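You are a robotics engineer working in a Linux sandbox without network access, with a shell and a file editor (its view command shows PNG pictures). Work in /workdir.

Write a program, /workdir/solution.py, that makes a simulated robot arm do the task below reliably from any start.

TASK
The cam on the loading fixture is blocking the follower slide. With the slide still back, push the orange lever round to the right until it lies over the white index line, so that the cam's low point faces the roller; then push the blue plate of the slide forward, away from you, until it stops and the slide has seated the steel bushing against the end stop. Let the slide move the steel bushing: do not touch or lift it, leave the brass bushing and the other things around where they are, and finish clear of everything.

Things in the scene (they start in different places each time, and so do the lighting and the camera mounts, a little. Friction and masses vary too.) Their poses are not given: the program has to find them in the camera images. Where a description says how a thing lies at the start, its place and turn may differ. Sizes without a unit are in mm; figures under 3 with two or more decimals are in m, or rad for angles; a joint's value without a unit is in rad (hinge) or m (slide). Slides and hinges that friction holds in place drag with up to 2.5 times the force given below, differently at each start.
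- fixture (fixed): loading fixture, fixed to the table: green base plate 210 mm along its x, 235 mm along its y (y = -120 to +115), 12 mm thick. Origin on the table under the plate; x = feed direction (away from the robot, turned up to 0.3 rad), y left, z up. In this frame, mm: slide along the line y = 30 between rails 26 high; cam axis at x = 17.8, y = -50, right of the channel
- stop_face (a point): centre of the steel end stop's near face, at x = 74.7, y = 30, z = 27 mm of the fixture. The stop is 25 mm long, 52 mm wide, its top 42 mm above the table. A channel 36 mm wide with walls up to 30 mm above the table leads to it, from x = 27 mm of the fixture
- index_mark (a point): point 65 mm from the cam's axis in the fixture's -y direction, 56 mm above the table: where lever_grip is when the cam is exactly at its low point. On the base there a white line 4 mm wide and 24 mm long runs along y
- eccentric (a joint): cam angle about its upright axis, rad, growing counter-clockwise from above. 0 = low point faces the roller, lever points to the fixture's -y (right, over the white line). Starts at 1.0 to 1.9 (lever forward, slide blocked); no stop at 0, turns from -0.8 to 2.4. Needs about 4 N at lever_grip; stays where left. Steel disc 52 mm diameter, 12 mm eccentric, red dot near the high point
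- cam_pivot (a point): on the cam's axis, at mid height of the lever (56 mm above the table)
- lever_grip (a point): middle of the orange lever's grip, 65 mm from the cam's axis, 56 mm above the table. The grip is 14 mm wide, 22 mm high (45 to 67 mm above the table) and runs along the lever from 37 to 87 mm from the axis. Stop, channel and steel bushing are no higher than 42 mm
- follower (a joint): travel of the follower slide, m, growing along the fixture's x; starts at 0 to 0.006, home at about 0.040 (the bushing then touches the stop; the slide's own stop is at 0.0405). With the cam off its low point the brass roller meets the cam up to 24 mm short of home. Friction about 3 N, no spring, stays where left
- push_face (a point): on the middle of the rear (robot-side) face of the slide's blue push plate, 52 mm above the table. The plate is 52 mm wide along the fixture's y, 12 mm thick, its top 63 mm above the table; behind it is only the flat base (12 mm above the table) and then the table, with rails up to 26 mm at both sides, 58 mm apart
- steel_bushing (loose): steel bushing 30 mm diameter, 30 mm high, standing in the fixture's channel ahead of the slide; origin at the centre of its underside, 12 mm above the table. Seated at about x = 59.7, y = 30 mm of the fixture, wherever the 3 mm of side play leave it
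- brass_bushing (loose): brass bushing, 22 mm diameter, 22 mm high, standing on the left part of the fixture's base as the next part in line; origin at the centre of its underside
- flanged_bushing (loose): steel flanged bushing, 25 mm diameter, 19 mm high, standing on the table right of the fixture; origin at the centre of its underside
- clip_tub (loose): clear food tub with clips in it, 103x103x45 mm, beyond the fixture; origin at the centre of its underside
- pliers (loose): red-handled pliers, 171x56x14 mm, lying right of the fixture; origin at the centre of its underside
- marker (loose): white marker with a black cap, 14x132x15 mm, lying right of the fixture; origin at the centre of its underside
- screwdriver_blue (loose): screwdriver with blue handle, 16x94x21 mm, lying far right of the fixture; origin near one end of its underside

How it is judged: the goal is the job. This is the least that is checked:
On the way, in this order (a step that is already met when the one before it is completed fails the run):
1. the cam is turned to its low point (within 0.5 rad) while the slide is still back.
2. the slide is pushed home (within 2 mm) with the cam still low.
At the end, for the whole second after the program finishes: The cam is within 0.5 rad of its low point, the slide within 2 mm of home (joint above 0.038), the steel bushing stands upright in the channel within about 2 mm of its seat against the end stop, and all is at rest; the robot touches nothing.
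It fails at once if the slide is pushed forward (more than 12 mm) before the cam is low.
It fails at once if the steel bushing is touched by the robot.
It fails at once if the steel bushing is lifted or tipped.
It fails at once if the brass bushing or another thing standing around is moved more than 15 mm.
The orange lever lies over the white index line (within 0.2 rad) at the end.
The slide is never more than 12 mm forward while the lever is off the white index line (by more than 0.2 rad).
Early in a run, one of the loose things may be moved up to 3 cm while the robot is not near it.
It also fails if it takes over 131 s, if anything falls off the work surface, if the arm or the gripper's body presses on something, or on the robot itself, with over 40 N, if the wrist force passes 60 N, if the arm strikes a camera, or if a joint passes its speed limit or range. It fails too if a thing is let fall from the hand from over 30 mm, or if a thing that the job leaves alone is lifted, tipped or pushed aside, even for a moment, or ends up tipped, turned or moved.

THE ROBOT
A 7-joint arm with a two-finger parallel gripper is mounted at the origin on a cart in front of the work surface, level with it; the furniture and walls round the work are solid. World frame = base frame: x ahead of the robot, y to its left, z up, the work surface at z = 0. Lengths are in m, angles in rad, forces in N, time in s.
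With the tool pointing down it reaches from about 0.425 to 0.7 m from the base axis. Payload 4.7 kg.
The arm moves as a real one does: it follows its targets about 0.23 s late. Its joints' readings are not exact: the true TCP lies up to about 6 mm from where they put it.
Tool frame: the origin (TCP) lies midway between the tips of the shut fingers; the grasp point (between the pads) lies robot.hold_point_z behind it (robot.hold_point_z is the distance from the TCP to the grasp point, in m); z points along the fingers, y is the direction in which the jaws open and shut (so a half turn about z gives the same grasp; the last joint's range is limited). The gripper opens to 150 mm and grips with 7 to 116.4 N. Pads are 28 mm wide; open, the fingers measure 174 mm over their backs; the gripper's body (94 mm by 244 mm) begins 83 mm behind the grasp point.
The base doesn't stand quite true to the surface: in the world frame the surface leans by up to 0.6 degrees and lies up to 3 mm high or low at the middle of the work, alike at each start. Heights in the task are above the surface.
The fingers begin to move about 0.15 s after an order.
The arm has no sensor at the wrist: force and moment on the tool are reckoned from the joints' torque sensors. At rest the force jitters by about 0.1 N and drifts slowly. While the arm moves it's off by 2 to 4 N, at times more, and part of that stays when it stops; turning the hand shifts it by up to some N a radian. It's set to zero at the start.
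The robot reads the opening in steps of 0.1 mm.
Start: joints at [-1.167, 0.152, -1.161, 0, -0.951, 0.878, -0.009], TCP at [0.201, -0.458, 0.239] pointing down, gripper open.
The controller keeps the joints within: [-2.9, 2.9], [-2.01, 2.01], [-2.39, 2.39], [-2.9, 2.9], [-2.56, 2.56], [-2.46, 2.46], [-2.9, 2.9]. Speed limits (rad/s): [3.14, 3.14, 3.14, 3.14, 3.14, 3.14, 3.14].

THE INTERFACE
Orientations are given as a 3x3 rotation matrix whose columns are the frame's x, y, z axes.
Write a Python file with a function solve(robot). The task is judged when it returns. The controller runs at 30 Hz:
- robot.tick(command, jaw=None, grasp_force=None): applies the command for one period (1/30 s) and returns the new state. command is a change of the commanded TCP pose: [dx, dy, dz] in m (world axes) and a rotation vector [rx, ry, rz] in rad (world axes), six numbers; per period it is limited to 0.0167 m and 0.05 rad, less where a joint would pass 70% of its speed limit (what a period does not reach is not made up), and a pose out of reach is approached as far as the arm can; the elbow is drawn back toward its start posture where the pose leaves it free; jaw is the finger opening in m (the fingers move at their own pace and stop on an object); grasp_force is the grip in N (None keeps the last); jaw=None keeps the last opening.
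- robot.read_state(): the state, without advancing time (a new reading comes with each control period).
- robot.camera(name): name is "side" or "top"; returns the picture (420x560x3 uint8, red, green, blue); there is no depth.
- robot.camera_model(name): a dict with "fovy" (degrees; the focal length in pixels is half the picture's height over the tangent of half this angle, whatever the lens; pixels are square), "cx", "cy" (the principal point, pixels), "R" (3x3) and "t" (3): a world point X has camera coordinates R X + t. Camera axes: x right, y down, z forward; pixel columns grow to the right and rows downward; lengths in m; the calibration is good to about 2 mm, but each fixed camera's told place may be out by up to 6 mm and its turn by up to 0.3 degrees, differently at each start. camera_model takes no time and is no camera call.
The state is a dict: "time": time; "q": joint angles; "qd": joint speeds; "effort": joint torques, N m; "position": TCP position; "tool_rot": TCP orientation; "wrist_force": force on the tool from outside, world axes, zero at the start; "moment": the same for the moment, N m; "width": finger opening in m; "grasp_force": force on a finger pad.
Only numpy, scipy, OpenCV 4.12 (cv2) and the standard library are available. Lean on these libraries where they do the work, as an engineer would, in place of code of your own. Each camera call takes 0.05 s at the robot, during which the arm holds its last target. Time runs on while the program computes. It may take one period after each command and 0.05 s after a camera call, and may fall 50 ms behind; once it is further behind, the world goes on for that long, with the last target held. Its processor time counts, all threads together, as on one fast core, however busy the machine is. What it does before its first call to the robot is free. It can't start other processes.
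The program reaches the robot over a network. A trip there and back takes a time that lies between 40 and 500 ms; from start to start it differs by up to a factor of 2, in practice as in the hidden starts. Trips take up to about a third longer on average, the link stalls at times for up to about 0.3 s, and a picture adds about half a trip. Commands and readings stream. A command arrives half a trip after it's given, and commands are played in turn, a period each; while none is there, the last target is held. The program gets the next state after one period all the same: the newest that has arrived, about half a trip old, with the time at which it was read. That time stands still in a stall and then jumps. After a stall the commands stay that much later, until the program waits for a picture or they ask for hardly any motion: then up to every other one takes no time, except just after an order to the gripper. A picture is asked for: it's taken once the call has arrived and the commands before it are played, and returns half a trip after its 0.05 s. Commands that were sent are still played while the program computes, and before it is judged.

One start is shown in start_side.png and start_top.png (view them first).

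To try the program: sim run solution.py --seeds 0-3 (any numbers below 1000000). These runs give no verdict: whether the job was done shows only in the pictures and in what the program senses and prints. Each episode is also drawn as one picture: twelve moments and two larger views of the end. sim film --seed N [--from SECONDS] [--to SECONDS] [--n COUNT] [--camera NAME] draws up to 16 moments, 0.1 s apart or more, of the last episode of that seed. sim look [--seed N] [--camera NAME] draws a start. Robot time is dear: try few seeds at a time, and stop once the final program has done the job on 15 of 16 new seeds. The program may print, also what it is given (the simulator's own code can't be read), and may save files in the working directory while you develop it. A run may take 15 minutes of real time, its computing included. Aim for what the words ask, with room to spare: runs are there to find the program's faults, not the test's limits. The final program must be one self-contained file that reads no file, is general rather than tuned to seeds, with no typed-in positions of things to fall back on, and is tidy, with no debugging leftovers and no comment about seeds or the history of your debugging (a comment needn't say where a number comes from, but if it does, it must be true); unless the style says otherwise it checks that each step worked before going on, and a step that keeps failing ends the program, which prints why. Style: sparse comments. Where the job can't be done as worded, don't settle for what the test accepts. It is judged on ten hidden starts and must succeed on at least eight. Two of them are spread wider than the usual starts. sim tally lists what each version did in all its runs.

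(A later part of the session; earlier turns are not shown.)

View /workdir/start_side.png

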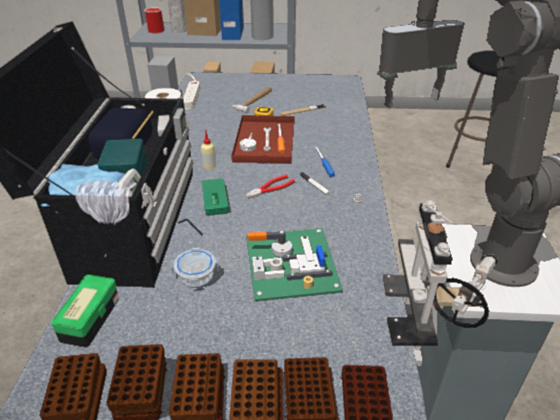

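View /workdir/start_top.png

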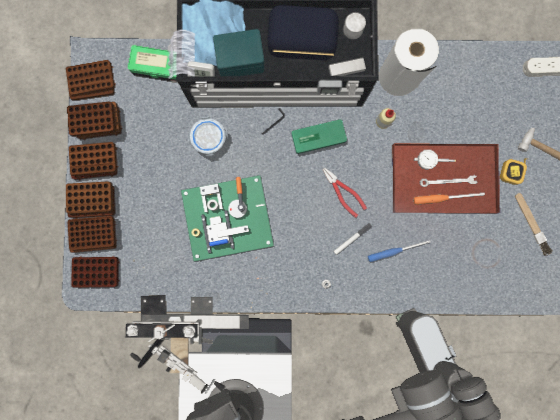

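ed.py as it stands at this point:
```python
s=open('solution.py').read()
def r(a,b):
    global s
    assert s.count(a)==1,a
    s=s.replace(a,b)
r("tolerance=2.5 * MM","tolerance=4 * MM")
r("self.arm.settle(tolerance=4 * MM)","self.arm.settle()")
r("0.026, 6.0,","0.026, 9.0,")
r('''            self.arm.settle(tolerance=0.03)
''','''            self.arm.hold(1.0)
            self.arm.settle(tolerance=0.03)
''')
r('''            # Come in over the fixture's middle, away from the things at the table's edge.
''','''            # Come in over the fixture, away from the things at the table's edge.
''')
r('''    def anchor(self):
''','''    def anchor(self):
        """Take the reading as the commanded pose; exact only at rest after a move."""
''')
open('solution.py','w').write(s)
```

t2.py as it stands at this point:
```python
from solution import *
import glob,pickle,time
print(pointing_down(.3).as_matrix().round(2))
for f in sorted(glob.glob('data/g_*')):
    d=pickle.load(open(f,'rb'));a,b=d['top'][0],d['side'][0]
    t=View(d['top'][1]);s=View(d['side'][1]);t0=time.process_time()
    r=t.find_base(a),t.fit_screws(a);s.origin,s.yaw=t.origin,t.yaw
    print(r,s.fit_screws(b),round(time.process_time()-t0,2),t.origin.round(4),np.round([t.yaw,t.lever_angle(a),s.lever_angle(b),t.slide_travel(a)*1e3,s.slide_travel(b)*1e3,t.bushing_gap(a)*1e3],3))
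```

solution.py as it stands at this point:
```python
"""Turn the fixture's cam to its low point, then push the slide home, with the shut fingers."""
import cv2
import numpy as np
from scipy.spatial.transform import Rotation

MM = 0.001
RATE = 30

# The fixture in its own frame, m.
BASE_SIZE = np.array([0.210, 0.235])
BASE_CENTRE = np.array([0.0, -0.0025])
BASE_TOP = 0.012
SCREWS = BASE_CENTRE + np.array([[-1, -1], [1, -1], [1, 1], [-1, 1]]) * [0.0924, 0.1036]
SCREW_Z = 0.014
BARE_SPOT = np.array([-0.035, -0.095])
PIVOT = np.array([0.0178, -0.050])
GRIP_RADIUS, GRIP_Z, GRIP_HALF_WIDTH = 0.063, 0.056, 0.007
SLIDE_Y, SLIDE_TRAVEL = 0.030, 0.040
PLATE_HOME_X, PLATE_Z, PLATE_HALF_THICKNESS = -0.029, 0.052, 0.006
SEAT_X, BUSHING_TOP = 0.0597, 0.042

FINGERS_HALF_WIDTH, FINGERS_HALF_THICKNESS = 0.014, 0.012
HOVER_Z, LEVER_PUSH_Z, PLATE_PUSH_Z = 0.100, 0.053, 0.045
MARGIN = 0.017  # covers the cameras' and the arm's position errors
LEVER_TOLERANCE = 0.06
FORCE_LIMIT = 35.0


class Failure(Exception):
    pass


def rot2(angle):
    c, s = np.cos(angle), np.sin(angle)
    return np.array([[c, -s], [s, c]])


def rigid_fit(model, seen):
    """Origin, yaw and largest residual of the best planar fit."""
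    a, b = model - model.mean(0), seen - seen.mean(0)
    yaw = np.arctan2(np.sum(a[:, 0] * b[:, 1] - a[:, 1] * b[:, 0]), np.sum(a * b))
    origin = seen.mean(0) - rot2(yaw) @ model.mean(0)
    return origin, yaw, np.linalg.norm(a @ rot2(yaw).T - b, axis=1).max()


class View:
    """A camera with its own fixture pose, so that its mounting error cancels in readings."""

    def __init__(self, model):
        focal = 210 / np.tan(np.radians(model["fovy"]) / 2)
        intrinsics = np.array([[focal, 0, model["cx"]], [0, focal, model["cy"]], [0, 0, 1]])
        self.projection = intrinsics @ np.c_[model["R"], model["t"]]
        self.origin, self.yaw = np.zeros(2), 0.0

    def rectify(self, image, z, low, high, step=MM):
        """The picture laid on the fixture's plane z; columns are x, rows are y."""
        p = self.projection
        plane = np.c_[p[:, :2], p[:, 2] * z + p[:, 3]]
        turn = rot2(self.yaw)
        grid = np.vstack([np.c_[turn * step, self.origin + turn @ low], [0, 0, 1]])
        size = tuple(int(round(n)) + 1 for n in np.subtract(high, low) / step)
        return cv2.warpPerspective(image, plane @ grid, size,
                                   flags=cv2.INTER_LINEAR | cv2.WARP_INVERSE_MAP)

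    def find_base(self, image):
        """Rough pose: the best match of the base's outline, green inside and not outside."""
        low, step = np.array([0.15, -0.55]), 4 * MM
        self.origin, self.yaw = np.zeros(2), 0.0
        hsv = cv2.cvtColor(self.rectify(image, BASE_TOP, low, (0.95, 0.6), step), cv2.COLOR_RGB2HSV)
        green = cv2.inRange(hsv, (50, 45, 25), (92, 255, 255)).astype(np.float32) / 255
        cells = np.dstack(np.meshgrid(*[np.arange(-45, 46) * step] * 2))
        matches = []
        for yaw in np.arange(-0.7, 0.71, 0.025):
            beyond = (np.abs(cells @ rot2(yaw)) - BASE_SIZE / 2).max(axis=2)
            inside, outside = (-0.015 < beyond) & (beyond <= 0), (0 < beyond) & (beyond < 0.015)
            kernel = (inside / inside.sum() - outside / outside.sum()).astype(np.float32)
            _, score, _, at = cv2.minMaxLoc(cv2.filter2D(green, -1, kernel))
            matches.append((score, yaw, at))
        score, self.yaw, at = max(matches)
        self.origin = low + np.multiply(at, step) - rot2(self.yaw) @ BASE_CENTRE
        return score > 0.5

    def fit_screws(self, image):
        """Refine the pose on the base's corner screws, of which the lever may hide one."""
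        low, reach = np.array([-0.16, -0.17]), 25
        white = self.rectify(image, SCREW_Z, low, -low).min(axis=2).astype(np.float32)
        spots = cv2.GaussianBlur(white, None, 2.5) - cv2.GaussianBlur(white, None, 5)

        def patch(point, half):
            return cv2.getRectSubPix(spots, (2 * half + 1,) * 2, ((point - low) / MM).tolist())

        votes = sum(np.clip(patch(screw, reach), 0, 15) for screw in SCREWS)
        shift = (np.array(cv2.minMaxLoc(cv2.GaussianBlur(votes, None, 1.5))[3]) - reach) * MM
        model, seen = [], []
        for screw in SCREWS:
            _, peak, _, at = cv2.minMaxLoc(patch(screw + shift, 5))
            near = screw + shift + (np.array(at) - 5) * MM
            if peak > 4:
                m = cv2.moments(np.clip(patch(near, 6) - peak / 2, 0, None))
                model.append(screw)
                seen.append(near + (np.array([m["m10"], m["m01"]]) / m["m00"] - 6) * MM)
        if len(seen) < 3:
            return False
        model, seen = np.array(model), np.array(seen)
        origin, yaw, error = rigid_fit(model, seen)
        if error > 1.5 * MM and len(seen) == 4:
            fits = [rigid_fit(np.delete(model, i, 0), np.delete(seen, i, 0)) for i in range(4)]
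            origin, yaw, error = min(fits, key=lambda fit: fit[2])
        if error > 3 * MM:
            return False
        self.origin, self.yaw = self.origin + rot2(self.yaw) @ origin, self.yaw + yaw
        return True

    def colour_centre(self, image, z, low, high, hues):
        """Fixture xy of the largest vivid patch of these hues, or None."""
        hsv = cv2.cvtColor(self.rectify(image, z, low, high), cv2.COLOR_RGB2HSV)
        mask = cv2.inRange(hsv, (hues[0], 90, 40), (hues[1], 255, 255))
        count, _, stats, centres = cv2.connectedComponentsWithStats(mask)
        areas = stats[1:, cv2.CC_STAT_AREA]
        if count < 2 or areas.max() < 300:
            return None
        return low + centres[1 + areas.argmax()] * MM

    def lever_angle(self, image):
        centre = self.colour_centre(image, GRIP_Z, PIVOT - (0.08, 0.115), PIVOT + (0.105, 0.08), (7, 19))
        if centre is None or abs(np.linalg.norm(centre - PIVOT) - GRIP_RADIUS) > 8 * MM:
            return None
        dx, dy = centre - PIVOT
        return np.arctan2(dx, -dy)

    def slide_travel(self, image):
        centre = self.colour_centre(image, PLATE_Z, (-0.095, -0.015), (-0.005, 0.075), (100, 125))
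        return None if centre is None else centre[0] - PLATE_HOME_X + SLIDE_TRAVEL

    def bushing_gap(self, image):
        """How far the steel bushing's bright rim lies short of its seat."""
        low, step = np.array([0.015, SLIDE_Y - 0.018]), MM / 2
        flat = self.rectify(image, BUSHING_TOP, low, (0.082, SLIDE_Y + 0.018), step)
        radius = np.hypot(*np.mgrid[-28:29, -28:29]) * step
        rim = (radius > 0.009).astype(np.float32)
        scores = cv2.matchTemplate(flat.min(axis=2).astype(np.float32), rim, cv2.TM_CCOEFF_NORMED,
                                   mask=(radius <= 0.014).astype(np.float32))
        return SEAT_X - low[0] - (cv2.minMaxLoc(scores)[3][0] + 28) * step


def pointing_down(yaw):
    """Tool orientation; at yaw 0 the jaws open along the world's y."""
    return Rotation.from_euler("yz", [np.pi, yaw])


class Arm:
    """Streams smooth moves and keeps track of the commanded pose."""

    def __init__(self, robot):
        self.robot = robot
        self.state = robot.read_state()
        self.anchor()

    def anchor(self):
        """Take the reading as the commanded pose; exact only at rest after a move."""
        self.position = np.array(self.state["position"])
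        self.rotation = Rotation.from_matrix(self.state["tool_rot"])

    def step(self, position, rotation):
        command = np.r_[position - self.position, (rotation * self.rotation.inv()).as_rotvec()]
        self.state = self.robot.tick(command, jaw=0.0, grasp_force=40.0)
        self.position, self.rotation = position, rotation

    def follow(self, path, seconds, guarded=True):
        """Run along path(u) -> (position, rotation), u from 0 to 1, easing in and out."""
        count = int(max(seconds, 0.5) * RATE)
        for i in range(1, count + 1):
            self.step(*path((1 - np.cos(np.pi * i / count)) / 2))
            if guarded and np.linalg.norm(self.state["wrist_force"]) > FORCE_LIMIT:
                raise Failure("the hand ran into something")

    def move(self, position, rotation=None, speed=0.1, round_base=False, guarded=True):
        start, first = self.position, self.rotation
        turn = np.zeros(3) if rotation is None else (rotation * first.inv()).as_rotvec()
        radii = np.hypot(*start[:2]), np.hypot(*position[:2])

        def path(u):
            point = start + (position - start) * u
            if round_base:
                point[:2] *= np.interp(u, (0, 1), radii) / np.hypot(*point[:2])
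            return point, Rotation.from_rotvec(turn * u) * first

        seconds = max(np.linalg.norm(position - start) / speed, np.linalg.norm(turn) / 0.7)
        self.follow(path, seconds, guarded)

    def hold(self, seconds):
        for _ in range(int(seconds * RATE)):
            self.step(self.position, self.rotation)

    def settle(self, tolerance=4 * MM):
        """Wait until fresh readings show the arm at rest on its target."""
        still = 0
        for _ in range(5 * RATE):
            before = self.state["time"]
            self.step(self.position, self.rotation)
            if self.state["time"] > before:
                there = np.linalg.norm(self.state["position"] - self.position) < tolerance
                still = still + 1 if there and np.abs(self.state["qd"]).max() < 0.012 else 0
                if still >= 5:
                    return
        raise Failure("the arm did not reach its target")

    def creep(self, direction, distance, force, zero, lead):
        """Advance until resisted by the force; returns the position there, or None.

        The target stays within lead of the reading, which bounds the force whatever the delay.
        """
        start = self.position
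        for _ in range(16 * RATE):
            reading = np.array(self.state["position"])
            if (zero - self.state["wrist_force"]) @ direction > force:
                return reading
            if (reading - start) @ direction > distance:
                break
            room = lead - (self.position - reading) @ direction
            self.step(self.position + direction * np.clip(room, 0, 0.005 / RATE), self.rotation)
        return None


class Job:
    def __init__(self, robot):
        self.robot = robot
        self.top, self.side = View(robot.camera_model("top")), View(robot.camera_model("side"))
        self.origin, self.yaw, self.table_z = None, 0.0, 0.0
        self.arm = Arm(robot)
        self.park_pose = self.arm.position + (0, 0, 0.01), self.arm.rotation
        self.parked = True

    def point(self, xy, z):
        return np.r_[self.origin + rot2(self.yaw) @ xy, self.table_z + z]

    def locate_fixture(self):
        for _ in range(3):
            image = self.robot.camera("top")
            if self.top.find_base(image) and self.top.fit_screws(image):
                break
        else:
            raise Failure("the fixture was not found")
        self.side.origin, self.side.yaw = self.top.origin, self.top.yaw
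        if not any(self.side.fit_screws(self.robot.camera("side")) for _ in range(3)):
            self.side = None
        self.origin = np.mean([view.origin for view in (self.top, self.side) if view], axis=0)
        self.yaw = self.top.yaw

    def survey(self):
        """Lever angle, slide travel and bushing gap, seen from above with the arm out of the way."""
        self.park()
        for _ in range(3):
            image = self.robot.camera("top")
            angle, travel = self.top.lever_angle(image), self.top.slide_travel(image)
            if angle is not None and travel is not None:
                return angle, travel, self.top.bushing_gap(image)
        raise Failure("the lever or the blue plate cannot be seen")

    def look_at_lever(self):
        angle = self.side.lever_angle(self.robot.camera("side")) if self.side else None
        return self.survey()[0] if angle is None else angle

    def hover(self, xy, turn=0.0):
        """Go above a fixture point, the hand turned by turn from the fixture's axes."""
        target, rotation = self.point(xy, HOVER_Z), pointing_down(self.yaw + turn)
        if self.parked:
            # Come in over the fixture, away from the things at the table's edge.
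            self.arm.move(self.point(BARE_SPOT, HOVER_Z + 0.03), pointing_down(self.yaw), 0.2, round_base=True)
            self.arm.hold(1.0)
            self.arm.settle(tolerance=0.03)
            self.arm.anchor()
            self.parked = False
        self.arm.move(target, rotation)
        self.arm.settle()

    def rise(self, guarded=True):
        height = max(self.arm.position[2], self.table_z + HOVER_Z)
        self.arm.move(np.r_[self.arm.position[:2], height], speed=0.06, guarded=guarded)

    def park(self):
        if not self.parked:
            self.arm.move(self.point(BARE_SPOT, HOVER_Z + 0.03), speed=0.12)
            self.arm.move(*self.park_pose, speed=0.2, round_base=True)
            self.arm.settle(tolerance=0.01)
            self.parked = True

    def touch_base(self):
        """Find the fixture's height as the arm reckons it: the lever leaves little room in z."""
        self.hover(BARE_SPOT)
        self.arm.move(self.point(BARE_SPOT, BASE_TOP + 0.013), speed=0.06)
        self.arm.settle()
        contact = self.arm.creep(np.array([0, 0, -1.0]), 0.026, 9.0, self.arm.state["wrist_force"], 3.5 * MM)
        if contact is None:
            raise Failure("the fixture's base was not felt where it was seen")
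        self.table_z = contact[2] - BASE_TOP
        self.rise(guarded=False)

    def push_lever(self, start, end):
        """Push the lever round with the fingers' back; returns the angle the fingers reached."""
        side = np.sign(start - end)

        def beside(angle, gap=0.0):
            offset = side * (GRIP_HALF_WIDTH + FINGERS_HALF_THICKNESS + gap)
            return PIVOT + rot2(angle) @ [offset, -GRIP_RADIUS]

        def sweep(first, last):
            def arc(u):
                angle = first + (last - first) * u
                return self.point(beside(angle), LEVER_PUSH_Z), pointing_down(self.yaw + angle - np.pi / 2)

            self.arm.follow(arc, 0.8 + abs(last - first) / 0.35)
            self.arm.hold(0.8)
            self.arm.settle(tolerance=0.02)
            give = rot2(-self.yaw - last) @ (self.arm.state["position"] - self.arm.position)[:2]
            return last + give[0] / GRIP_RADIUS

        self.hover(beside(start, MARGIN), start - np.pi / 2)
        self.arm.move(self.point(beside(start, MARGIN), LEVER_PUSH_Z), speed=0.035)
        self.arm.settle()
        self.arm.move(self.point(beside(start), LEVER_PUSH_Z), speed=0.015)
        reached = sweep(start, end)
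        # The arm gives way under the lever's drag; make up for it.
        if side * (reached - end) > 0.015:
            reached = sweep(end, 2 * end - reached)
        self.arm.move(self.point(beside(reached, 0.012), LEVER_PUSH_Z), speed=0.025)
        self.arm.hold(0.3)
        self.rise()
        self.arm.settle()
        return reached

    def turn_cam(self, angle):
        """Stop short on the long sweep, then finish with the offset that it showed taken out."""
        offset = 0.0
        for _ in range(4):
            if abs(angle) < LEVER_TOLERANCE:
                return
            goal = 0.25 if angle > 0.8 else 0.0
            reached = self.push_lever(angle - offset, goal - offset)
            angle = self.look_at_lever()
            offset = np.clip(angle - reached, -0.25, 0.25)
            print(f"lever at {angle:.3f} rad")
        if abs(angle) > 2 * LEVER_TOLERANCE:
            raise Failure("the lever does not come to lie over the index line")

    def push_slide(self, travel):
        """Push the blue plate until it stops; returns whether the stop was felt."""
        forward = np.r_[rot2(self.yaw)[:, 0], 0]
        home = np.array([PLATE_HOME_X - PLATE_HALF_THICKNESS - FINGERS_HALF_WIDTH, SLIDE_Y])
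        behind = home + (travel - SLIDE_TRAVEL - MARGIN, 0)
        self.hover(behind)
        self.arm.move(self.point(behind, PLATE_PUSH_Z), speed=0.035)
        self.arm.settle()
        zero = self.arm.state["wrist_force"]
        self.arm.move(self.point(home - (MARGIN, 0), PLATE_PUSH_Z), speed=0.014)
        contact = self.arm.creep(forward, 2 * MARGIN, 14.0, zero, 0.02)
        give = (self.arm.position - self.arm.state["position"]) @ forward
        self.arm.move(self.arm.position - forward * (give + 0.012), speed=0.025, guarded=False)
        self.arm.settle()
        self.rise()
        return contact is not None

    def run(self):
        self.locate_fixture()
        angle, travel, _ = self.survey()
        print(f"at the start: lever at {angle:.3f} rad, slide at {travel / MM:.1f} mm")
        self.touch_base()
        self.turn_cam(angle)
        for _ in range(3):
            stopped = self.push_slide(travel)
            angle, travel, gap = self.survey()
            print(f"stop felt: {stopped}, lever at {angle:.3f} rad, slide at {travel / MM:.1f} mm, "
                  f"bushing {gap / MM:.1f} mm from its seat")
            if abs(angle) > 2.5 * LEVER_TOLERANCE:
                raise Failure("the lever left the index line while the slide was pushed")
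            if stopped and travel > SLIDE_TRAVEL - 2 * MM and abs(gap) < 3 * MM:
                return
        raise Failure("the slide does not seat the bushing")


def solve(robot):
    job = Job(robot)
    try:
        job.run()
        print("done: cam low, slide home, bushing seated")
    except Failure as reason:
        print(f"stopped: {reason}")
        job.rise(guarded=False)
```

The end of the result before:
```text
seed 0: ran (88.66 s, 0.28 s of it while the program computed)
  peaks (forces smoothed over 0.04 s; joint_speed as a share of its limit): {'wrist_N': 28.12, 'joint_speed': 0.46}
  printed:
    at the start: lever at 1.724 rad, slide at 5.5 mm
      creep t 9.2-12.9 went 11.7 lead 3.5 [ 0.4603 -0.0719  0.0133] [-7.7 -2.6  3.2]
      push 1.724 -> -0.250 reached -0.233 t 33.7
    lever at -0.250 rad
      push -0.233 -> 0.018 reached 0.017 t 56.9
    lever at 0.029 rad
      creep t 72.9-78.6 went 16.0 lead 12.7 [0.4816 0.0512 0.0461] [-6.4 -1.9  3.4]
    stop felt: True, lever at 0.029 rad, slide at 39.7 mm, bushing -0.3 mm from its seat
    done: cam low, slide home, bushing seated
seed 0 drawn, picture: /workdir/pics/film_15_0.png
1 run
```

```bash
cd /workdir; sim run solution.py --seeds 100-103; cat > crop.py <<'E'
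import cv2,glob,sys,os,numpy as np
o=[]
for s in range(int(sys.argv[1]),int(sys.argv[2])+1):
    im=cv2.imread(max(glob.glob('pics/film_*_%d.png'%s),key=os.path.getmtime))
    o.append(cv2.resize(im[820:1020,150:350],None,fx=2.2,fy=2.2,interpolation=2))
cv2.imwrite('z.png',np.vstack([np.hstack(o[i:i+4]) for i in range(0,len(o),4)]))
E
python3 crop.py 100 103
```

View /workdir/z.png

```text
seed 100: ran (69.57 s, 0.12 s of it while the program computed)
  peaks (forces smoothed over 0.04 s; joint_speed as a share of its limit): {'wrist_N': 27.04, 'joint_speed': 0.26}
  printed:
    at the start: lever at 1.878 rad, slide at 3.3 mm
    lever at 0.198 rad
    lever at 0.021 rad
    stop felt: True, lever at 0.013 rad, slide at 39.3 mm, bushing 0.2 mm from its seat
    done: cam low, slide home, bushing seated
seed 101: ran (74.55 s, 0.12 s of it while the program computed)
  peaks (forces smoothed over 0.04 s; joint_speed as a share of its limit): {'wrist_N': 28.77, 'joint_speed': 0.29}
  printed:
    at the start: lever at 1.270 rad, slide at 5.1 mm
    lever at 0.215 rad
    lever at 0.024 rad
    stop felt: True, lever at 0.024 rad, slide at 39.2 mm, bushing 0.2 mm from its seat
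    done: cam low, slide home, bushing seated
seed 102: ran (66.27 s, 0.13 s of it while the program computed)
  peaks (forces smoothed over 0.04 s; joint_speed as a share of its limit): {'wrist_N': 26.95, 'joint_speed': 0.27}
  printed:
    at the start: lever at 1.611 rad, slide at 1.9 mm
    lever at 0.253 rad
    lever at 0.020 rad
    stop felt: True, lever at 0.022 rad, slide at 38.8 mm, bushing 0.2 mm from its seat
    done: cam low, slide home, bushing seated
seed 103: ran (72.18 s, 0.12 s of it while the program computed)
  peaks (forces smoothed over 0.04 s; joint_speed as a share of its limit): {'wrist_N': 30.75, 'joint_speed': 0.3}
  printed:
    at the start: lever at 1.758 rad, slide at 0.7 mm
    lever at 0.161 rad
    lever at -0.014 rad
    stop felt: True, lever at -0.018 rad, slide at 39.4 mm, bushing 0.2 mm from its seat
    done: cam low, slide home, bushing seated
seed 100 drawn, picture: /workdir/pics/film_19_100.png
seed 101 drawn, picture: /workdir/pics/film_19_101.png
seed 102 drawn, picture: /workdir/pics/film_19_102.png
seed 103 drawn, picture: /workdir/pics/film_19_103.png
4 run
```

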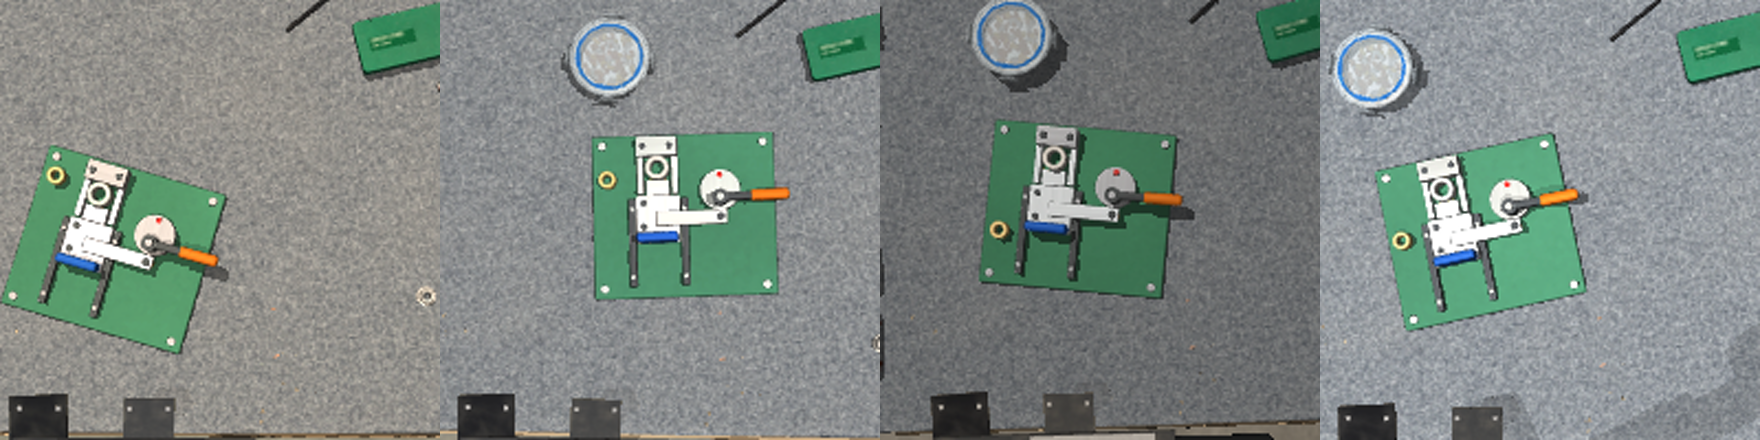

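```bash
cd /workdir; cat > ed.py <<'E'
s=open('solution.py').read()
def r(a,b):
    global s
    assert s.count(a)==1,a
    s=s.replace(a,b)
r("= -0.029, 0.052","= -0.0295, 0.052")
r("FORCE_LIMIT = 35.0\n","FORCE_LIMIT = 35.0\nLAST_RETRY_TIME = 98.0\n")
r('''        for _ in range(3):
            stopped''','''        while True:
            stopped''')
r('''        raise Failure("the slide does not seat the bushing")''','''            if self.arm.state["time"] > LAST_RETRY_TIME:
                raise Failure("the slide does not seat the bushing")''')
open('solution.py','w').write(s)
E
python3 ed.py; cat > t3.py <<'E'
from solution import *
import glob,pickle
rng=np.random.default_rng(0)
def run(a,b,d):
    t=View(d['top'][1]);s=View(d['side'][1])
    if not(t.find_base(a) and t.fit_screws(a)):return 'top'
    s.origin,s.yaw=t.origin,t.yaw
    if not s.fit_screws(b):return 'side'
    v=[*t.origin*1e3,*s.origin*1e3,t.lever_angle(a),s.lever_angle(b),t.slide_travel(a),t.bushing_gap(a)]
    return 'none%d'%v.index(None) if None in v else np.array(v)*[1,1,1,1,1,1,1e3,1e3]
for g,c in((.45,(1,1,1)),(1.35,(1,1,1)),(1,(1.15,1,.85)),(1,(.87,1,1.15)),(1.25,(1.1,1,.9)),(.6,(.9,1.05,1.05))):
    E=[];bad=[]
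    for f in sorted(glob.glob('data/g_*')):
        d=pickle.load(open(f,'rb'));a,b=d['top'][0],d['side'][0]
        p=lambda x:np.clip(x*g*np.array(c)+rng.normal(0,3,x.shape),0,255).astype(np.uint8)
        r0,r=run(a,b,d),run(p(a),p(b),d)
        bad.append(r) if isinstance(r,str) else E.append(abs(r-r0))
    print(g,c,bad,np.max(E,0).round(3).tolist())
E
python3 t3.py
```

```text
0.45 (1, 1, 1) [] [0.115, 0.072, 0.139, 0.129, 0.005, 0.007, 0.321, 0.5]
1.35 (1, 1, 1) ['none4', 'none4'] [0.103, 0.145, 0.055, 0.163, 0.033, 0.089, 0.144, 0.5]
1 (1.15, 1, 0.85) [] [0.061, 0.12, 0.089, 0.354, 0.003, 0.009, 0.197, 0.5]
1 (0.87, 1, 1.15) [] [0.034, 0.056, 0.307, 0.424, 0.033, 0.03, 0.391, 0.0]
1.25 (1.1, 1, 0.9) [] [0.096, 0.097, 0.095, 0.238, 0.042, 0.05, 0.222, 0.5]
0.6 (0.9, 1.05, 1.05) ['none4', 'none4'] [0.083, 0.101, 0.152, 0.372, 0.027, 0.034, 0.53, 0.0]
```

```bash
cd /workdir; sed -i 's/(7, 19))/(7, 28))/' solution.py; python3 t3.py; python3 t2.py | tail -8; python3 - <<'E'
from solution import *
import glob,pickle
for f in sorted(glob.glob('data/r_*'))[1:]:
    L,P=pickle.load(open(f,'rb'));t=View(P[0][2]);t.find_base(P[0][1]);t.fit_screws(P[0][1])
    S=[p for p in P if p[0]=='side'];o=[t.lever_angle(P[-1][1]),t.slide_travel(P[-1][1])*1e3]
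    if S:
        s=View(S[0][2]);s.origin,s.yaw=t.origin,t.yaw;s.fit_screws(S[0][1]);o+=[s.lever_angle(p[1]) for p in S[1:]]
    print(np.round(o,3))
E
```

```bash
cd /workdir; sim run solution.py --seeds 200-203 | grep -v drawn
```

```text
0.45 (1, 1, 1) [] [0.115, 0.072, 0.139, 0.129, 0.006, 0.008, 0.321, 0.5]
1.35 (1, 1, 1) [] [0.147, 0.145, 0.065, 0.163, 0.007, 0.006, 0.144, 0.5]
1 (1.15, 1, 0.85) [] [0.061, 0.12, 0.089, 0.354, 0.004, 0.007, 0.197, 0.5]
1 (0.87, 1, 1.15) [] [0.034, 0.056, 0.307, 0.424, 0.003, 0.007, 0.391, 0.0]
1.25 (1.1, 1, 0.9) [] [0.096, 0.097, 0.095, 0.238, 0.003, 0.006, 0.222, 0.5]
0.6 (0.9, 1.05, 1.05) [] [0.083, 0.101, 0.364, 0.372, 0.003, 0.006, 0.53, 0.0]
(True, True) True 0.3 [0.521  0.0086] [-0.294  1.724  1.785  5.986  3.849 18.7  ]
(True, True) True 0.28 [0.5176 0.0919] [-0.248  1.54   1.556  4.881  3.874 22.2  ]
(True, True) True 0.33 [0.5994 0.0159] [ 0.267  1.287  1.275  2.292  3.464 17.2  ]
(True, True) True 0.34 [0.5586 0.0563] [ 0.05   1.088  1.071  3.2    2.878 19.7  ]
(True, True) True 0.34 [0.4979 0.0743] [-0.256  1.549  1.558  3.152  2.4   17.2  ]
(True, True) True 0.33 [0.478  0.1186] [-0.133  1.055  1.044  2.966  2.769 20.7  ]
(True, True) True 0.32 [ 0.5127 -0.0464] [-0.073  1.888  1.872  3.814  4.005 18.2  ]
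(True, True) True 0.33 [0.5555 0.1684] [-0.161  1.264  1.261  5.348  4.92  23.7  ]
[-0.044 39.758  0.26  -0.047]
[2.600e-02 4.025e+01 2.590e-01 2.000e-03]
[1.2000e-02 4.0299e+01 1.9600e-01 1.0000e-02]
[ 2.0000e-03  4.0046e+01  2.4200e-01 -4.0000e-03]
[2.8000e-02 4.0241e+01]
```

```text
seed 200: ran (69.97 s, 0.16 s of it while the program computed)
  peaks (forces smoothed over 0.04 s; joint_speed as a share of its limit): {'wrist_N': 26.61, 'joint_speed': 0.28}
  printed:
    at the start: lever at 1.522 rad, slide at 3.8 mm
    lever at 0.154 rad
    lever at 0.001 rad
    stop felt: True, lever at 0.015 rad, slide at 40.1 mm, bushing 0.2 mm from its seat
    done: cam low, slide home, bushing seated
seed 201: ran (72.05 s, 0.07 s of it while the program computed)
  peaks (forces smoothed over 0.04 s; joint_speed as a share of its limit): {'wrist_N': 28.86, 'joint_speed': 0.28}
  printed:
    at the start: lever at 1.611 rad, slide at 3.7 mm
    lever at 0.236 rad
    lever at 0.006 rad
    stop felt: True, lever at 0.011 rad, slide at 40.2 mm, bushing 0.2 mm from its seat
    done: cam low, slide home, bushing seated
seed 202: ran (68.59 s, 0.2 s of it while the program computed)
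  peaks (forces smoothed over 0.04 s; joint_speed as a share of its limit): {'wrist_N': 29.25, 'joint_speed': 0.29}
  printed:
    at the start: lever at 1.046 rad, slide at -0.3 mm
    lever at 0.257 rad
    lever at -0.013 rad
    stop felt: True, lever at -0.017 rad, slide at 39.6 mm, bushing -0.3 mm from its seat
    done: cam low, slide home, bushing seated
seed 203: ran (70.28 s, 0.17 s of it while the program computed)
  peaks (forces smoothed over 0.04 s; joint_speed as a share of its limit): {'wrist_N': 24.78, 'joint_speed': 0.29}
  printed:
    at the start: lever at 1.284 rad, slide at 5.1 mm
    lever at 0.130 rad
    lever at -0.016 rad
    stop felt: True, lever at -0.000 rad, slide at 39.9 mm, bushing 0.2 mm from its seat
    done: cam low, slide home, bushing seated
4 run
```

```bash
cd /workdir; sim run solution.py --seeds 204-209 | grep -v -e drawn -e printed
```

```text
seed 204: ran (68.11 s, 0.16 s of it while the program computed)
  peaks (forces smoothed over 0.04 s; joint_speed as a share of its limit): {'wrist_N': 29.87, 'joint_speed': 0.26}
    at the start: lever at 1.017 rad, slide at 2.0 mm
    lever at 0.225 rad
    lever at 0.009 rad
    stop felt: True, lever at 0.016 rad, slide at 40.3 mm, bushing 0.2 mm from its seat
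    done: cam low, slide home, bushing seated
seed 205: ran (72.01 s, 0.17 s of it while the program computed)
  peaks (forces smoothed over 0.04 s; joint_speed as a share of its limit): {'wrist_N': 31.44, 'joint_speed': 0.28}
    at the start: lever at 1.378 rad, slide at 1.1 mm
    lever at 0.214 rad
    lever at -0.014 rad
    stop felt: True, lever at 0.001 rad, slide at 39.8 mm, bushing 0.7 mm from its seat
    done: cam low, slide home, bushing seated
seed 206: ran (81.67 s, 0.11 s of it while the program computed)
  peaks (forces smoothed over 0.04 s; joint_speed as a share of its limit): {'wrist_N': 28.83, 'joint_speed': 0.33}
    at the start: lever at 1.804 rad, slide at 1.3 mm
    lever at 0.185 rad
    lever at 0.015 rad
    stop felt: True, lever at 0.014 rad, slide at 40.3 mm, bushing 0.2 mm from its seat
    done: cam low, slide home, bushing seated
seed 207: ran (74.61 s, 0.17 s of it while the program computed)
  peaks (forces smoothed over 0.04 s; joint_speed as a share of its limit): {'wrist_N': 30.29, 'joint_speed': 0.27}
    at the start: lever at 1.723 rad, slide at 2.7 mm
    lever at 0.187 rad
    lever at 0.044 rad
    stop felt: True, lever at 0.044 rad, slide at 39.4 mm, bushing 0.2 mm from its seat
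    done: cam low, slide home, bushing seated
seed 208: ran (68.05 s, 0.14 s of it while the program computed)
  peaks (forces smoothed over 0.04 s; joint_speed as a share of its limit): {'wrist_N': 27.54, 'joint_speed': 0.29}
    at the start: lever at 1.828 rad, slide at 4.7 mm
    lever at 0.252 rad
    lever at 0.012 rad
    stop felt: True, lever at 0.013 rad, slide at 39.5 mm, bushing -0.3 mm from its seat
    done: cam low, slide home, bushing seated
seed 209: ran (69.09 s, 0.24 s of it while the program computed)
  peaks (forces smoothed over 0.04 s; joint_speed as a share of its limit): {'wrist_N': 23.41, 'joint_speed': 0.28}
    at the start: lever at 1.131 rad, slide at 4.2 mm
    lever at 0.199 rad
    lever at 0.020 rad
    stop felt: True, lever at 0.027 rad, slide at 39.4 mm, bushing 0.2 mm from its seat
    done: cam low, slide home, bushing seated
6 run
```

```bash
cd /workdir; sim run solution.py --seeds 210-215 | grep -v -e drawn -e printed; python3 crop.py 200 215; sim tally; sim film --seed 208 --from 17 --to 26 --n 12 --camera side
```

View /workdir/z.png

```text
seed 210: ran (70.31 s, 0.12 s of it while the program computed)
  peaks (forces smoothed over 0.04 s; joint_speed as a share of its limit): {'wrist_N': 28.77, 'joint_speed': 0.29}
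    at the start: lever at 1.013 rad, slide at 3.8 mm
    lever at 0.181 rad
    lever at 0.009 rad
    stop felt: True, lever at 0.016 rad, slide at 39.9 mm, bushing -0.3 mm from its seat
    done: cam low, slide home, bushing seated
seed 211: ran (78.09 s, 0.12 s of it while the program computed)
  peaks (forces smoothed over 0.04 s; joint_speed as a share of its limit): {'wrist_N': 28.48, 'joint_speed': 0.27}
    at the start: lever at 1.293 rad, slide at 6.4 mm
    lever at 0.140 rad
    lever at 0.009 rad
    stop felt: True, lever at 0.008 rad, slide at 39.9 mm, bushing 0.2 mm from its seat
    done: cam low, slide home, bushing seated
seed 212: ran (65.22 s, 0.12 s of it while the program computed)
  peaks (forces smoothed over 0.04 s; joint_speed as a share of its limit): {'wrist_N': 26.98, 'joint_speed': 0.31}
    at the start: lever at 1.162 rad, slide at 1.1 mm
    lever at 0.234 rad
    lever at -0.010 rad
    stop felt: True, lever at 0.015 rad, slide at 39.7 mm, bushing 0.2 mm from its seat
    done: cam low, slide home, bushing seated
seed 213: ran (70.67 s, 0.12 s of it while the program computed)
  peaks (forces smoothed over 0.04 s; joint_speed as a share of its limit): {'wrist_N': 29.53, 'joint_speed': 0.29}
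    at the start: lever at 1.357 rad, slide at 5.0 mm
    lever at 0.101 rad
    lever at 0.017 rad
    stop felt: True, lever at 0.029 rad, slide at 39.8 mm, bushing -0.3 mm from its seat
    done: cam low, slide home, bushing seated
seed 214: ran (78.93 s, 0.18 s of it while the program computed)
  peaks (forces smoothed over 0.04 s; joint_speed as a share of its limit): {'wrist_N': 30.43, 'joint_speed': 0.35}
    at the start: lever at 1.391 rad, slide at 3.0 mm
    lever at 0.225 rad
    lever at -0.008 rad
    stop felt: True, lever at -0.001 rad, slide at 40.4 mm, bushing -0.3 mm from its seat
    done: cam low, slide home, bushing seated
seed 215: ran (69.29 s, 0.12 s of it while the program computed)
  peaks (forces smoothed over 0.04 s; joint_speed as a share of its limit): {'wrist_N': 30.99, 'joint_speed': 0.31}
    at the start: lever at 1.482 rad, slide at 0.2 mm
    lever at 0.278 rad
    lever at -0.001 rad
    stop felt: True, lever at 0.007 rad, slide at 39.2 mm, bushing 0.2 mm from its seat
    done: cam low, slide home, bushing seated
6 run
version 1, grab.py: 1 runs, on seeds 0; peak wrist force 5 N, highest fall 0 mm, largest shift of a thing to be left alone 0 mm
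version 2, grab.py: 7 runs, on seeds 1-7; peak wrist force 5 N, highest fall 0 mm, largest shift of a thing to be left alone 0 mm
version 3, exp1.py: 1 runs, on seeds 3; peak wrist force 28 N, highest fall 0 mm, largest shift of a thing to be left alone 0 mm
version 4, dev.py: 1 runs, on seeds 6; peak wrist force 23 N, highest fall 0 mm, largest shift of a thing to be left alone 0 mm
version 5, dev.py: 1 runs, on seeds 6; peak wrist force 35 N, highest fall 0 mm, largest shift of a thing to be left alone 0 mm
version 6, dev.py: 3 runs, on seeds 2,5,7; peak wrist force 31 N, highest fall 0 mm, largest shift of a thing to be left alone 0 mm
version 7, dev2.py: 1 runs, on seeds 0; peak wrist force 28 N, highest fall 0 mm, largest shift of a thing to be left alone 0 mm
version 8, solution.py: 4 runs, on seeds 100-103; peak wrist force 31 N, highest fall 0 mm, largest shift of a thing to be left alone 0 mm
version 9, solution.py as it stands: 16 runs, on seeds 200-215; peak wrist force 31 N, highest fall 0 mm, largest shift of a thing to be left alone 0 mm
picture: /workdir/pics/part_0_208.png
```

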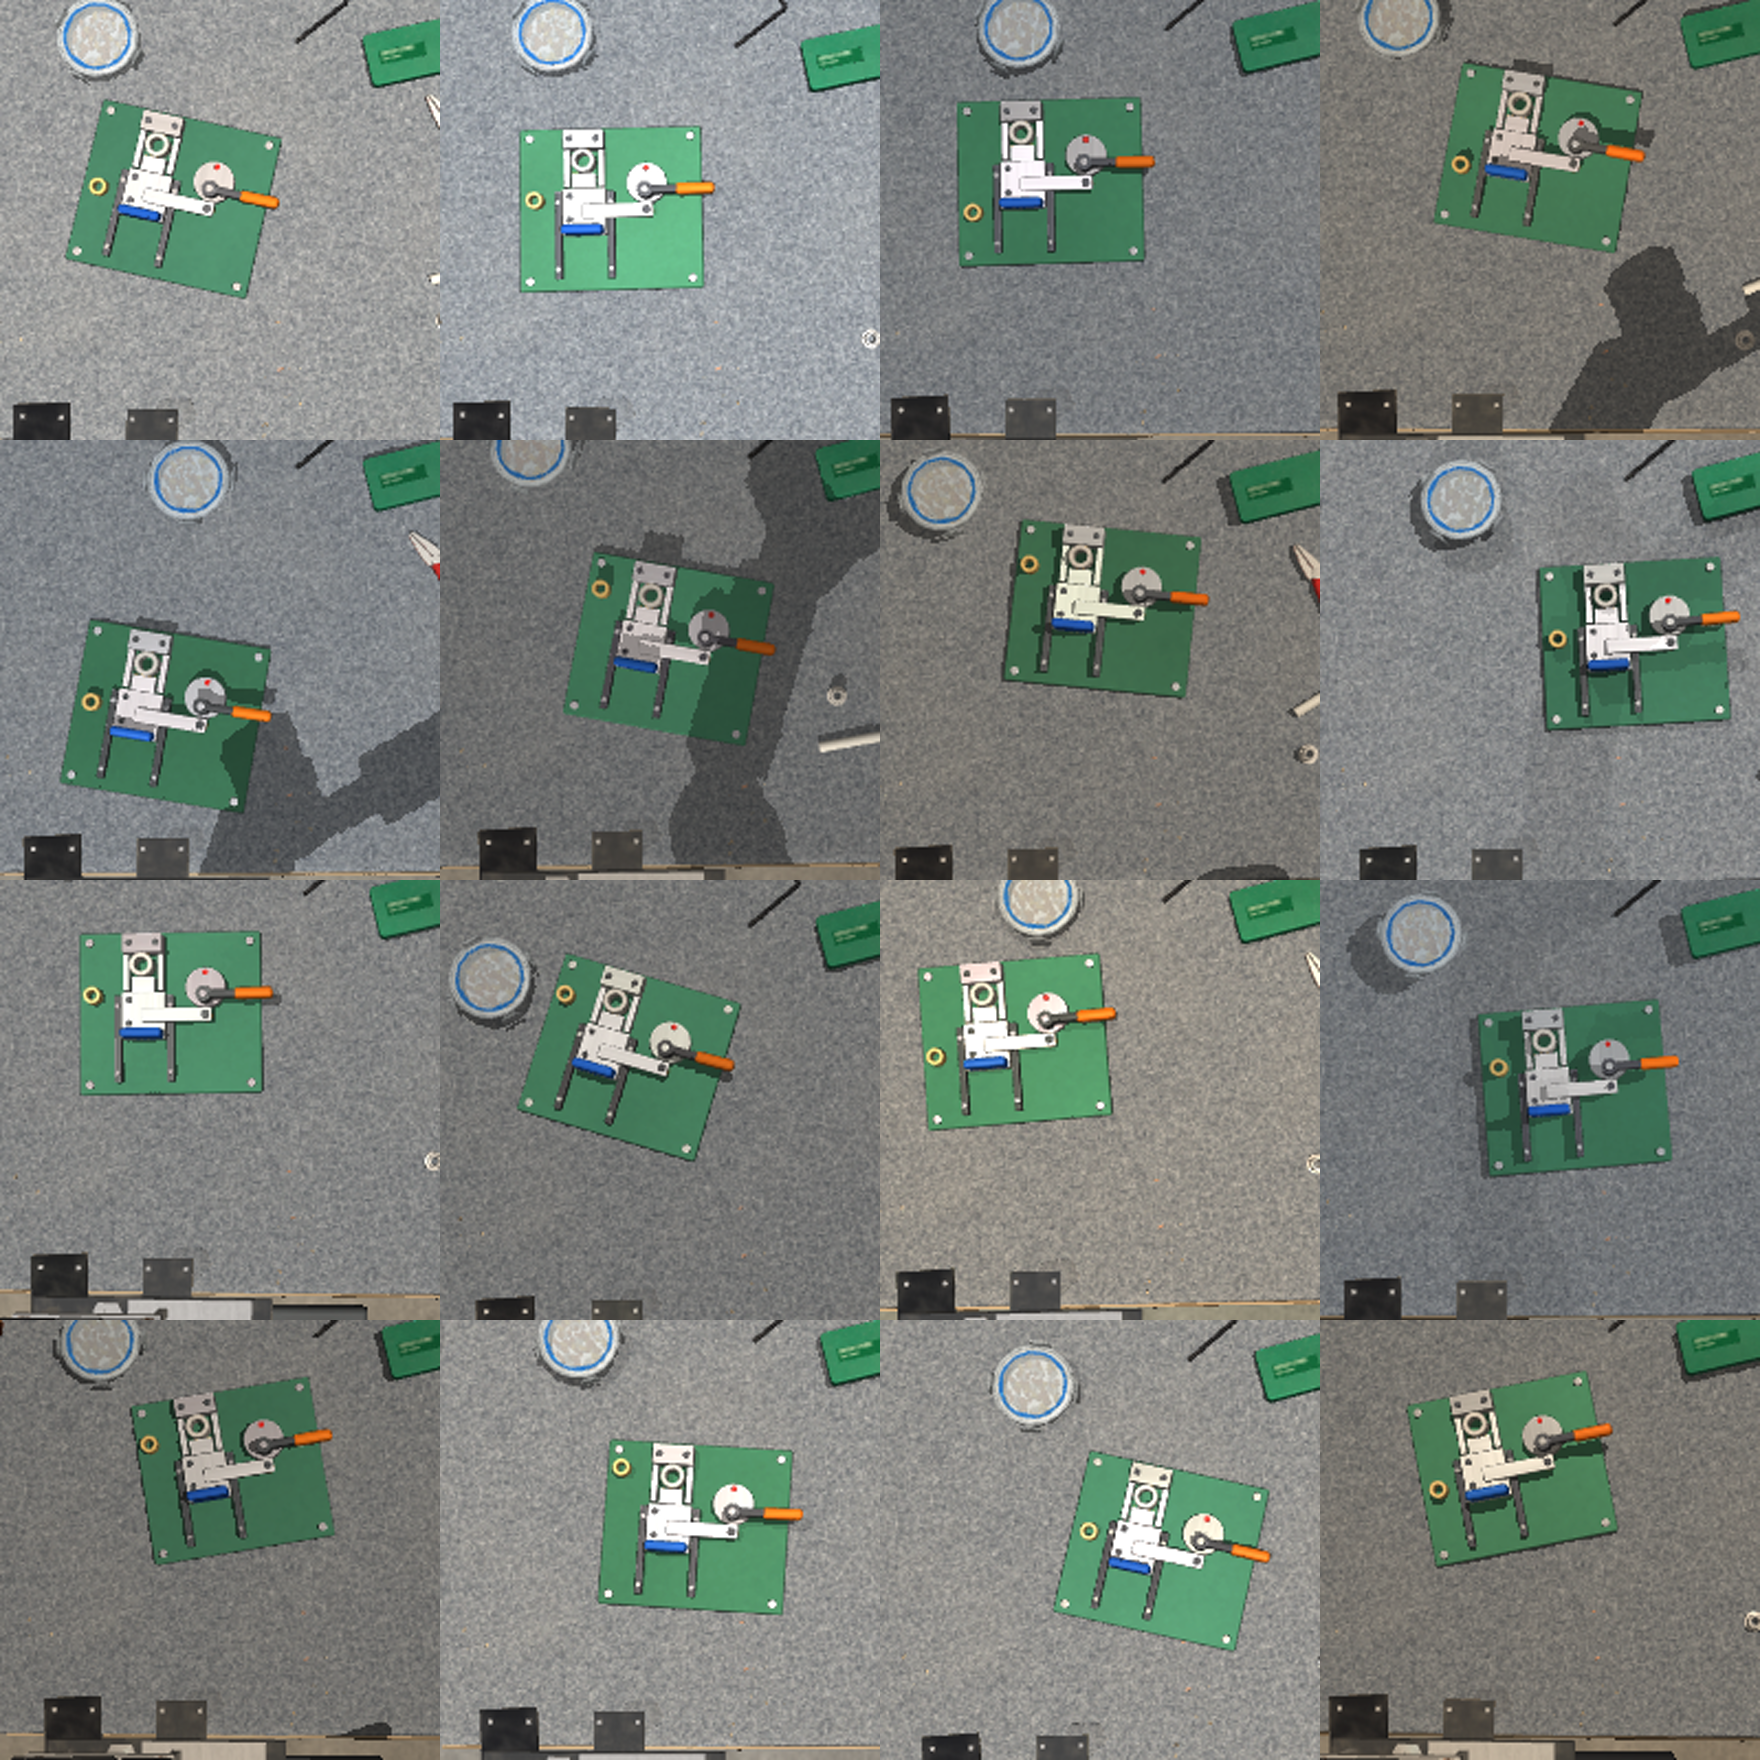

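View /workdir/pics/part_0_208.png

```bash
cd /workdir; sed -n '1,30p;205,400p' solution.py
```

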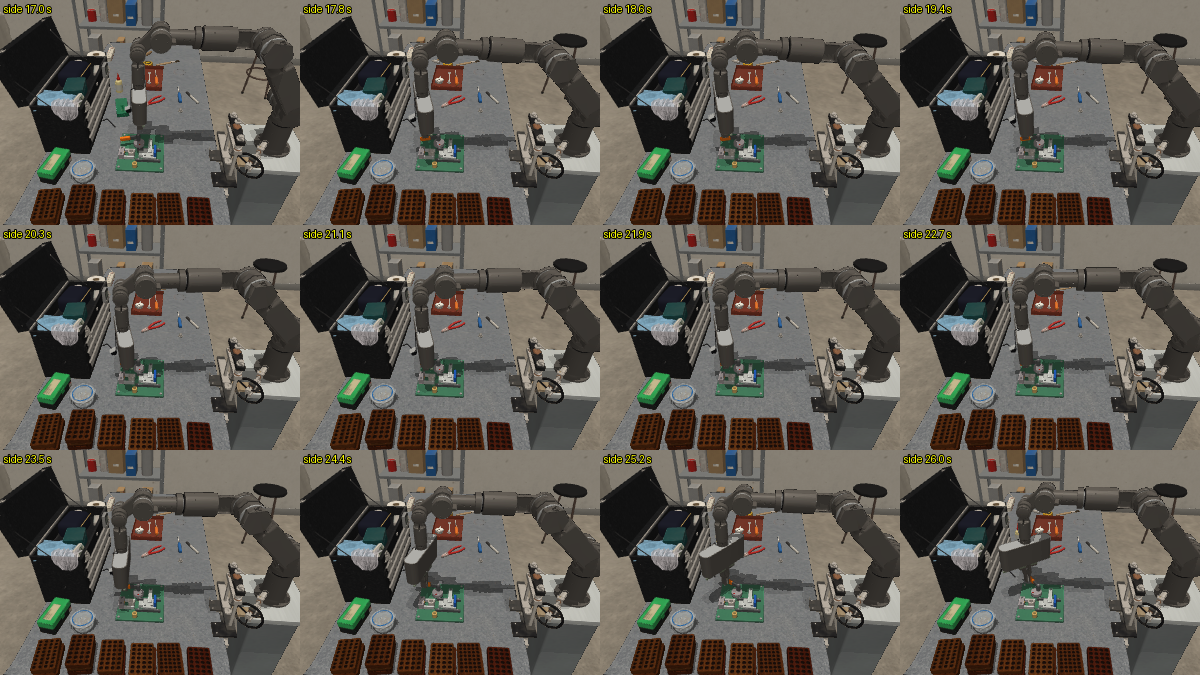

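```text
"""Turn the fixture's cam to its low point, then push the slide home, with the shut fingers."""
import cv2
import numpy as np
from scipy.spatial.transform import Rotation

MM = 0.001
RATE = 30

# The fixture in its own frame, m.
BASE_SIZE = np.array([0.210, 0.235])
BASE_CENTRE = np.array([0.0, -0.0025])
BASE_TOP = 0.012
SCREWS = BASE_CENTRE + np.array([[-1, -1], [1, -1], [1, 1], [-1, 1]]) * [0.0924, 0.1036]
SCREW_Z = 0.014
BARE_SPOT = np.array([-0.035, -0.095])
PIVOT = np.array([0.0178, -0.050])
GRIP_RADIUS, GRIP_Z, GRIP_HALF_WIDTH = 0.063, 0.056, 0.007
SLIDE_Y, SLIDE_TRAVEL = 0.030, 0.040
PLATE_HOME_X, PLATE_Z, PLATE_HALF_THICKNESS = -0.0295, 0.052, 0.006
SEAT_X, BUSHING_TOP = 0.0597, 0.042

FINGERS_HALF_WIDTH, FINGERS_HALF_THICKNESS = 0.014, 0.012
HOVER_Z, LEVER_PUSH_Z, PLATE_PUSH_Z = 0.100, 0.053, 0.045
MARGIN = 0.017  # covers the cameras' and the arm's position errors
LEVER_TOLERANCE = 0.06
FORCE_LIMIT = 35.0
LAST_RETRY_TIME = 98.0


class Failure(Exception):
                if still >= 5:
                    return
        raise Failure("the arm did not reach its target")

    def creep(self, direction, distance, force, zero, lead):
        """Advance until resisted by the force; returns the position there, or None.

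        The target stays within lead of the reading, which bounds the force whatever the delay.
        """
        start = self.position
        for _ in range(16 * RATE):
            reading = np.array(self.state["position"])
            if (zero - self.state["wrist_force"]) @ direction > force:
                return reading
            if (reading - start) @ direction > distance:
                break
            room = lead - (self.position - reading) @ direction
            self.step(self.position + direction * np.clip(room, 0, 0.005 / RATE), self.rotation)
        return None


class Job:
    def __init__(self, robot):
        self.robot = robot
        self.top, self.side = View(robot.camera_model("top")), View(robot.camera_model("side"))
        self.origin, self.yaw, self.table_z = None, 0.0, 0.0
        self.arm = Arm(robot)
        self.park_pose = self.arm.position + (0, 0, 0.01), self.arm.rotation
        self.parked = True

    def point(self, xy, z):
        return np.r_[self.origin + rot2(self.yaw) @ xy, self.table_z + z]

    def locate_fixture(self):
        for _ in range(3):
            image = self.robot.camera("top")
            if self.top.find_base(image) and self.top.fit_screws(image):
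                break
        else:
            raise Failure("the fixture was not found")
        self.side.origin, self.side.yaw = self.top.origin, self.top.yaw
        if not any(self.side.fit_screws(self.robot.camera("side")) for _ in range(3)):
            self.side = None
        self.origin = np.mean([view.origin for view in (self.top, self.side) if view], axis=0)
        self.yaw = self.top.yaw

    def survey(self):
        """Lever angle, slide travel and bushing gap, seen from above with the arm out of the way."""
        self.park()
        for _ in range(3):
            image = self.robot.camera("top")
            angle, travel = self.top.lever_angle(image), self.top.slide_travel(image)
            if angle is not None and travel is not None:
                return angle, travel, self.top.bushing_gap(image)
        raise Failure("the lever or the blue plate cannot be seen")

    def look_at_lever(self):
        angle = self.side.lever_angle(self.robot.camera("side")) if self.side else None
        return self.survey()[0] if angle is None else angle

    def hover(self, xy, turn=0.0):
        """Go above a fixture point, the hand turned by turn from the fixture's axes."""
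        target, rotation = self.point(xy, HOVER_Z), pointing_down(self.yaw + turn)
        if self.parked:
            # Come in over the fixture, away from the things at the table's edge.
            self.arm.move(self.point(BARE_SPOT, HOVER_Z + 0.03), pointing_down(self.yaw), 0.2, round_base=True)
            self.arm.hold(1.0)
            self.arm.settle(tolerance=0.03)
            self.arm.anchor()
            self.parked = False
        self.arm.move(target, rotation)
        self.arm.settle()

    def rise(self, guarded=True):
        height = max(self.arm.position[2], self.table_z + HOVER_Z)
        self.arm.move(np.r_[self.arm.position[:2], height], speed=0.06, guarded=guarded)

    def park(self):
        if not self.parked:
            self.arm.move(self.point(BARE_SPOT, HOVER_Z + 0.03), speed=0.12)
            self.arm.move(*self.park_pose, speed=0.2, round_base=True)
            self.arm.settle(tolerance=0.01)
            self.parked = True

    def touch_base(self):
        """Find the fixture's height as the arm reckons it: the lever leaves little room in z."""
        self.hover(BARE_SPOT)
        self.arm.move(self.point(BARE_SPOT, BASE_TOP + 0.013), speed=0.06)
        self.arm.settle()
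        contact = self.arm.creep(np.array([0, 0, -1.0]), 0.026, 9.0, self.arm.state["wrist_force"], 3.5 * MM)
        if contact is None:
            raise Failure("the fixture's base was not felt where it was seen")
        self.table_z = contact[2] - BASE_TOP
        self.rise(guarded=False)

    def push_lever(self, start, end):
        """Push the lever round with the fingers' back; returns the angle the fingers reached."""
        side = np.sign(start - end)

        def beside(angle, gap=0.0):
            offset = side * (GRIP_HALF_WIDTH + FINGERS_HALF_THICKNESS + gap)
            return PIVOT + rot2(angle) @ [offset, -GRIP_RADIUS]

        def sweep(first, last):
            def arc(u):
                angle = first + (last - first) * u
                return self.point(beside(angle), LEVER_PUSH_Z), pointing_down(self.yaw + angle - np.pi / 2)

            self.arm.follow(arc, 0.8 + abs(last - first) / 0.35)
            self.arm.hold(0.8)
            self.arm.settle(tolerance=0.02)
            give = rot2(-self.yaw - last) @ (self.arm.state["position"] - self.arm.position)[:2]
            return last + give[0] / GRIP_RADIUS

        self.hover(beside(start, MARGIN), start - np.pi / 2)
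        self.arm.move(self.point(beside(start, MARGIN), LEVER_PUSH_Z), speed=0.035)
        self.arm.settle()
        self.arm.move(self.point(beside(start), LEVER_PUSH_Z), speed=0.015)
        reached = sweep(start, end)
        # The arm gives way under the lever's drag; make up for it.
        if side * (reached - end) > 0.015:
            reached = sweep(end, 2 * end - reached)
        self.arm.move(self.point(beside(reached, 0.012), LEVER_PUSH_Z), speed=0.025)
        self.arm.hold(0.3)
        self.rise()
        self.arm.settle()
        return reached

    def turn_cam(self, angle):
        """Stop short on the long sweep, then finish with the offset that it showed taken out."""
        offset = 0.0
        for _ in range(4):
            if abs(angle) < LEVER_TOLERANCE:
                return
            goal = 0.25 if angle > 0.8 else 0.0
            reached = self.push_lever(angle - offset, goal - offset)
            angle = self.look_at_lever()
            offset = np.clip(angle - reached, -0.25, 0.25)
            print(f"lever at {angle:.3f} rad")
        if abs(angle) > 2 * LEVER_TOLERANCE:
            raise Failure("the lever does not come to lie over the index line")

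    def push_slide(self, travel):
        """Push the blue plate until it stops; returns whether the stop was felt."""
        forward = np.r_[rot2(self.yaw)[:, 0], 0]
        home = np.array([PLATE_HOME_X - PLATE_HALF_THICKNESS - FINGERS_HALF_WIDTH, SLIDE_Y])
        behind = home + (travel - SLIDE_TRAVEL - MARGIN, 0)
        self.hover(behind)
        self.arm.move(self.point(behind, PLATE_PUSH_Z), speed=0.035)
        self.arm.settle()
        zero = self.arm.state["wrist_force"]
        self.arm.move(self.point(home - (MARGIN, 0), PLATE_PUSH_Z), speed=0.014)
        contact = self.arm.creep(forward, 2 * MARGIN, 14.0, zero, 0.02)
        give = (self.arm.position - self.arm.state["position"]) @ forward
        self.arm.move(self.arm.position - forward * (give + 0.012), speed=0.025, guarded=False)
        self.arm.settle()
        self.rise()
        return contact is not None

    def run(self):
        self.locate_fixture()
        angle, travel, _ = self.survey()
        print(f"at the start: lever at {angle:.3f} rad, slide at {travel / MM:.1f} mm")
        self.touch_base()
        self.turn_cam(angle)
        while True:
            stopped = self.push_slide(travel)
            angle, travel, gap = self.survey()
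            print(f"stop felt: {stopped}, lever at {angle:.3f} rad, slide at {travel / MM:.1f} mm, "
                  f"bushing {gap / MM:.1f} mm from its seat")
            if abs(angle) > 2.5 * LEVER_TOLERANCE:
                raise Failure("the lever left the index line while the slide was pushed")
            if stopped and travel > SLIDE_TRAVEL - 2 * MM and abs(gap) < 3 * MM:
                return
            if self.arm.state["time"] > LAST_RETRY_TIME:
                raise Failure("the slide does not seat the bushing")


def solve(robot):
    job = Job(robot)
    try:
        job.run()
        print("done: cam low, slide home, bushing seated")
    except Failure as reason:
        print(f"stopped: {reason}")
        job.rise(guarded=False)
```

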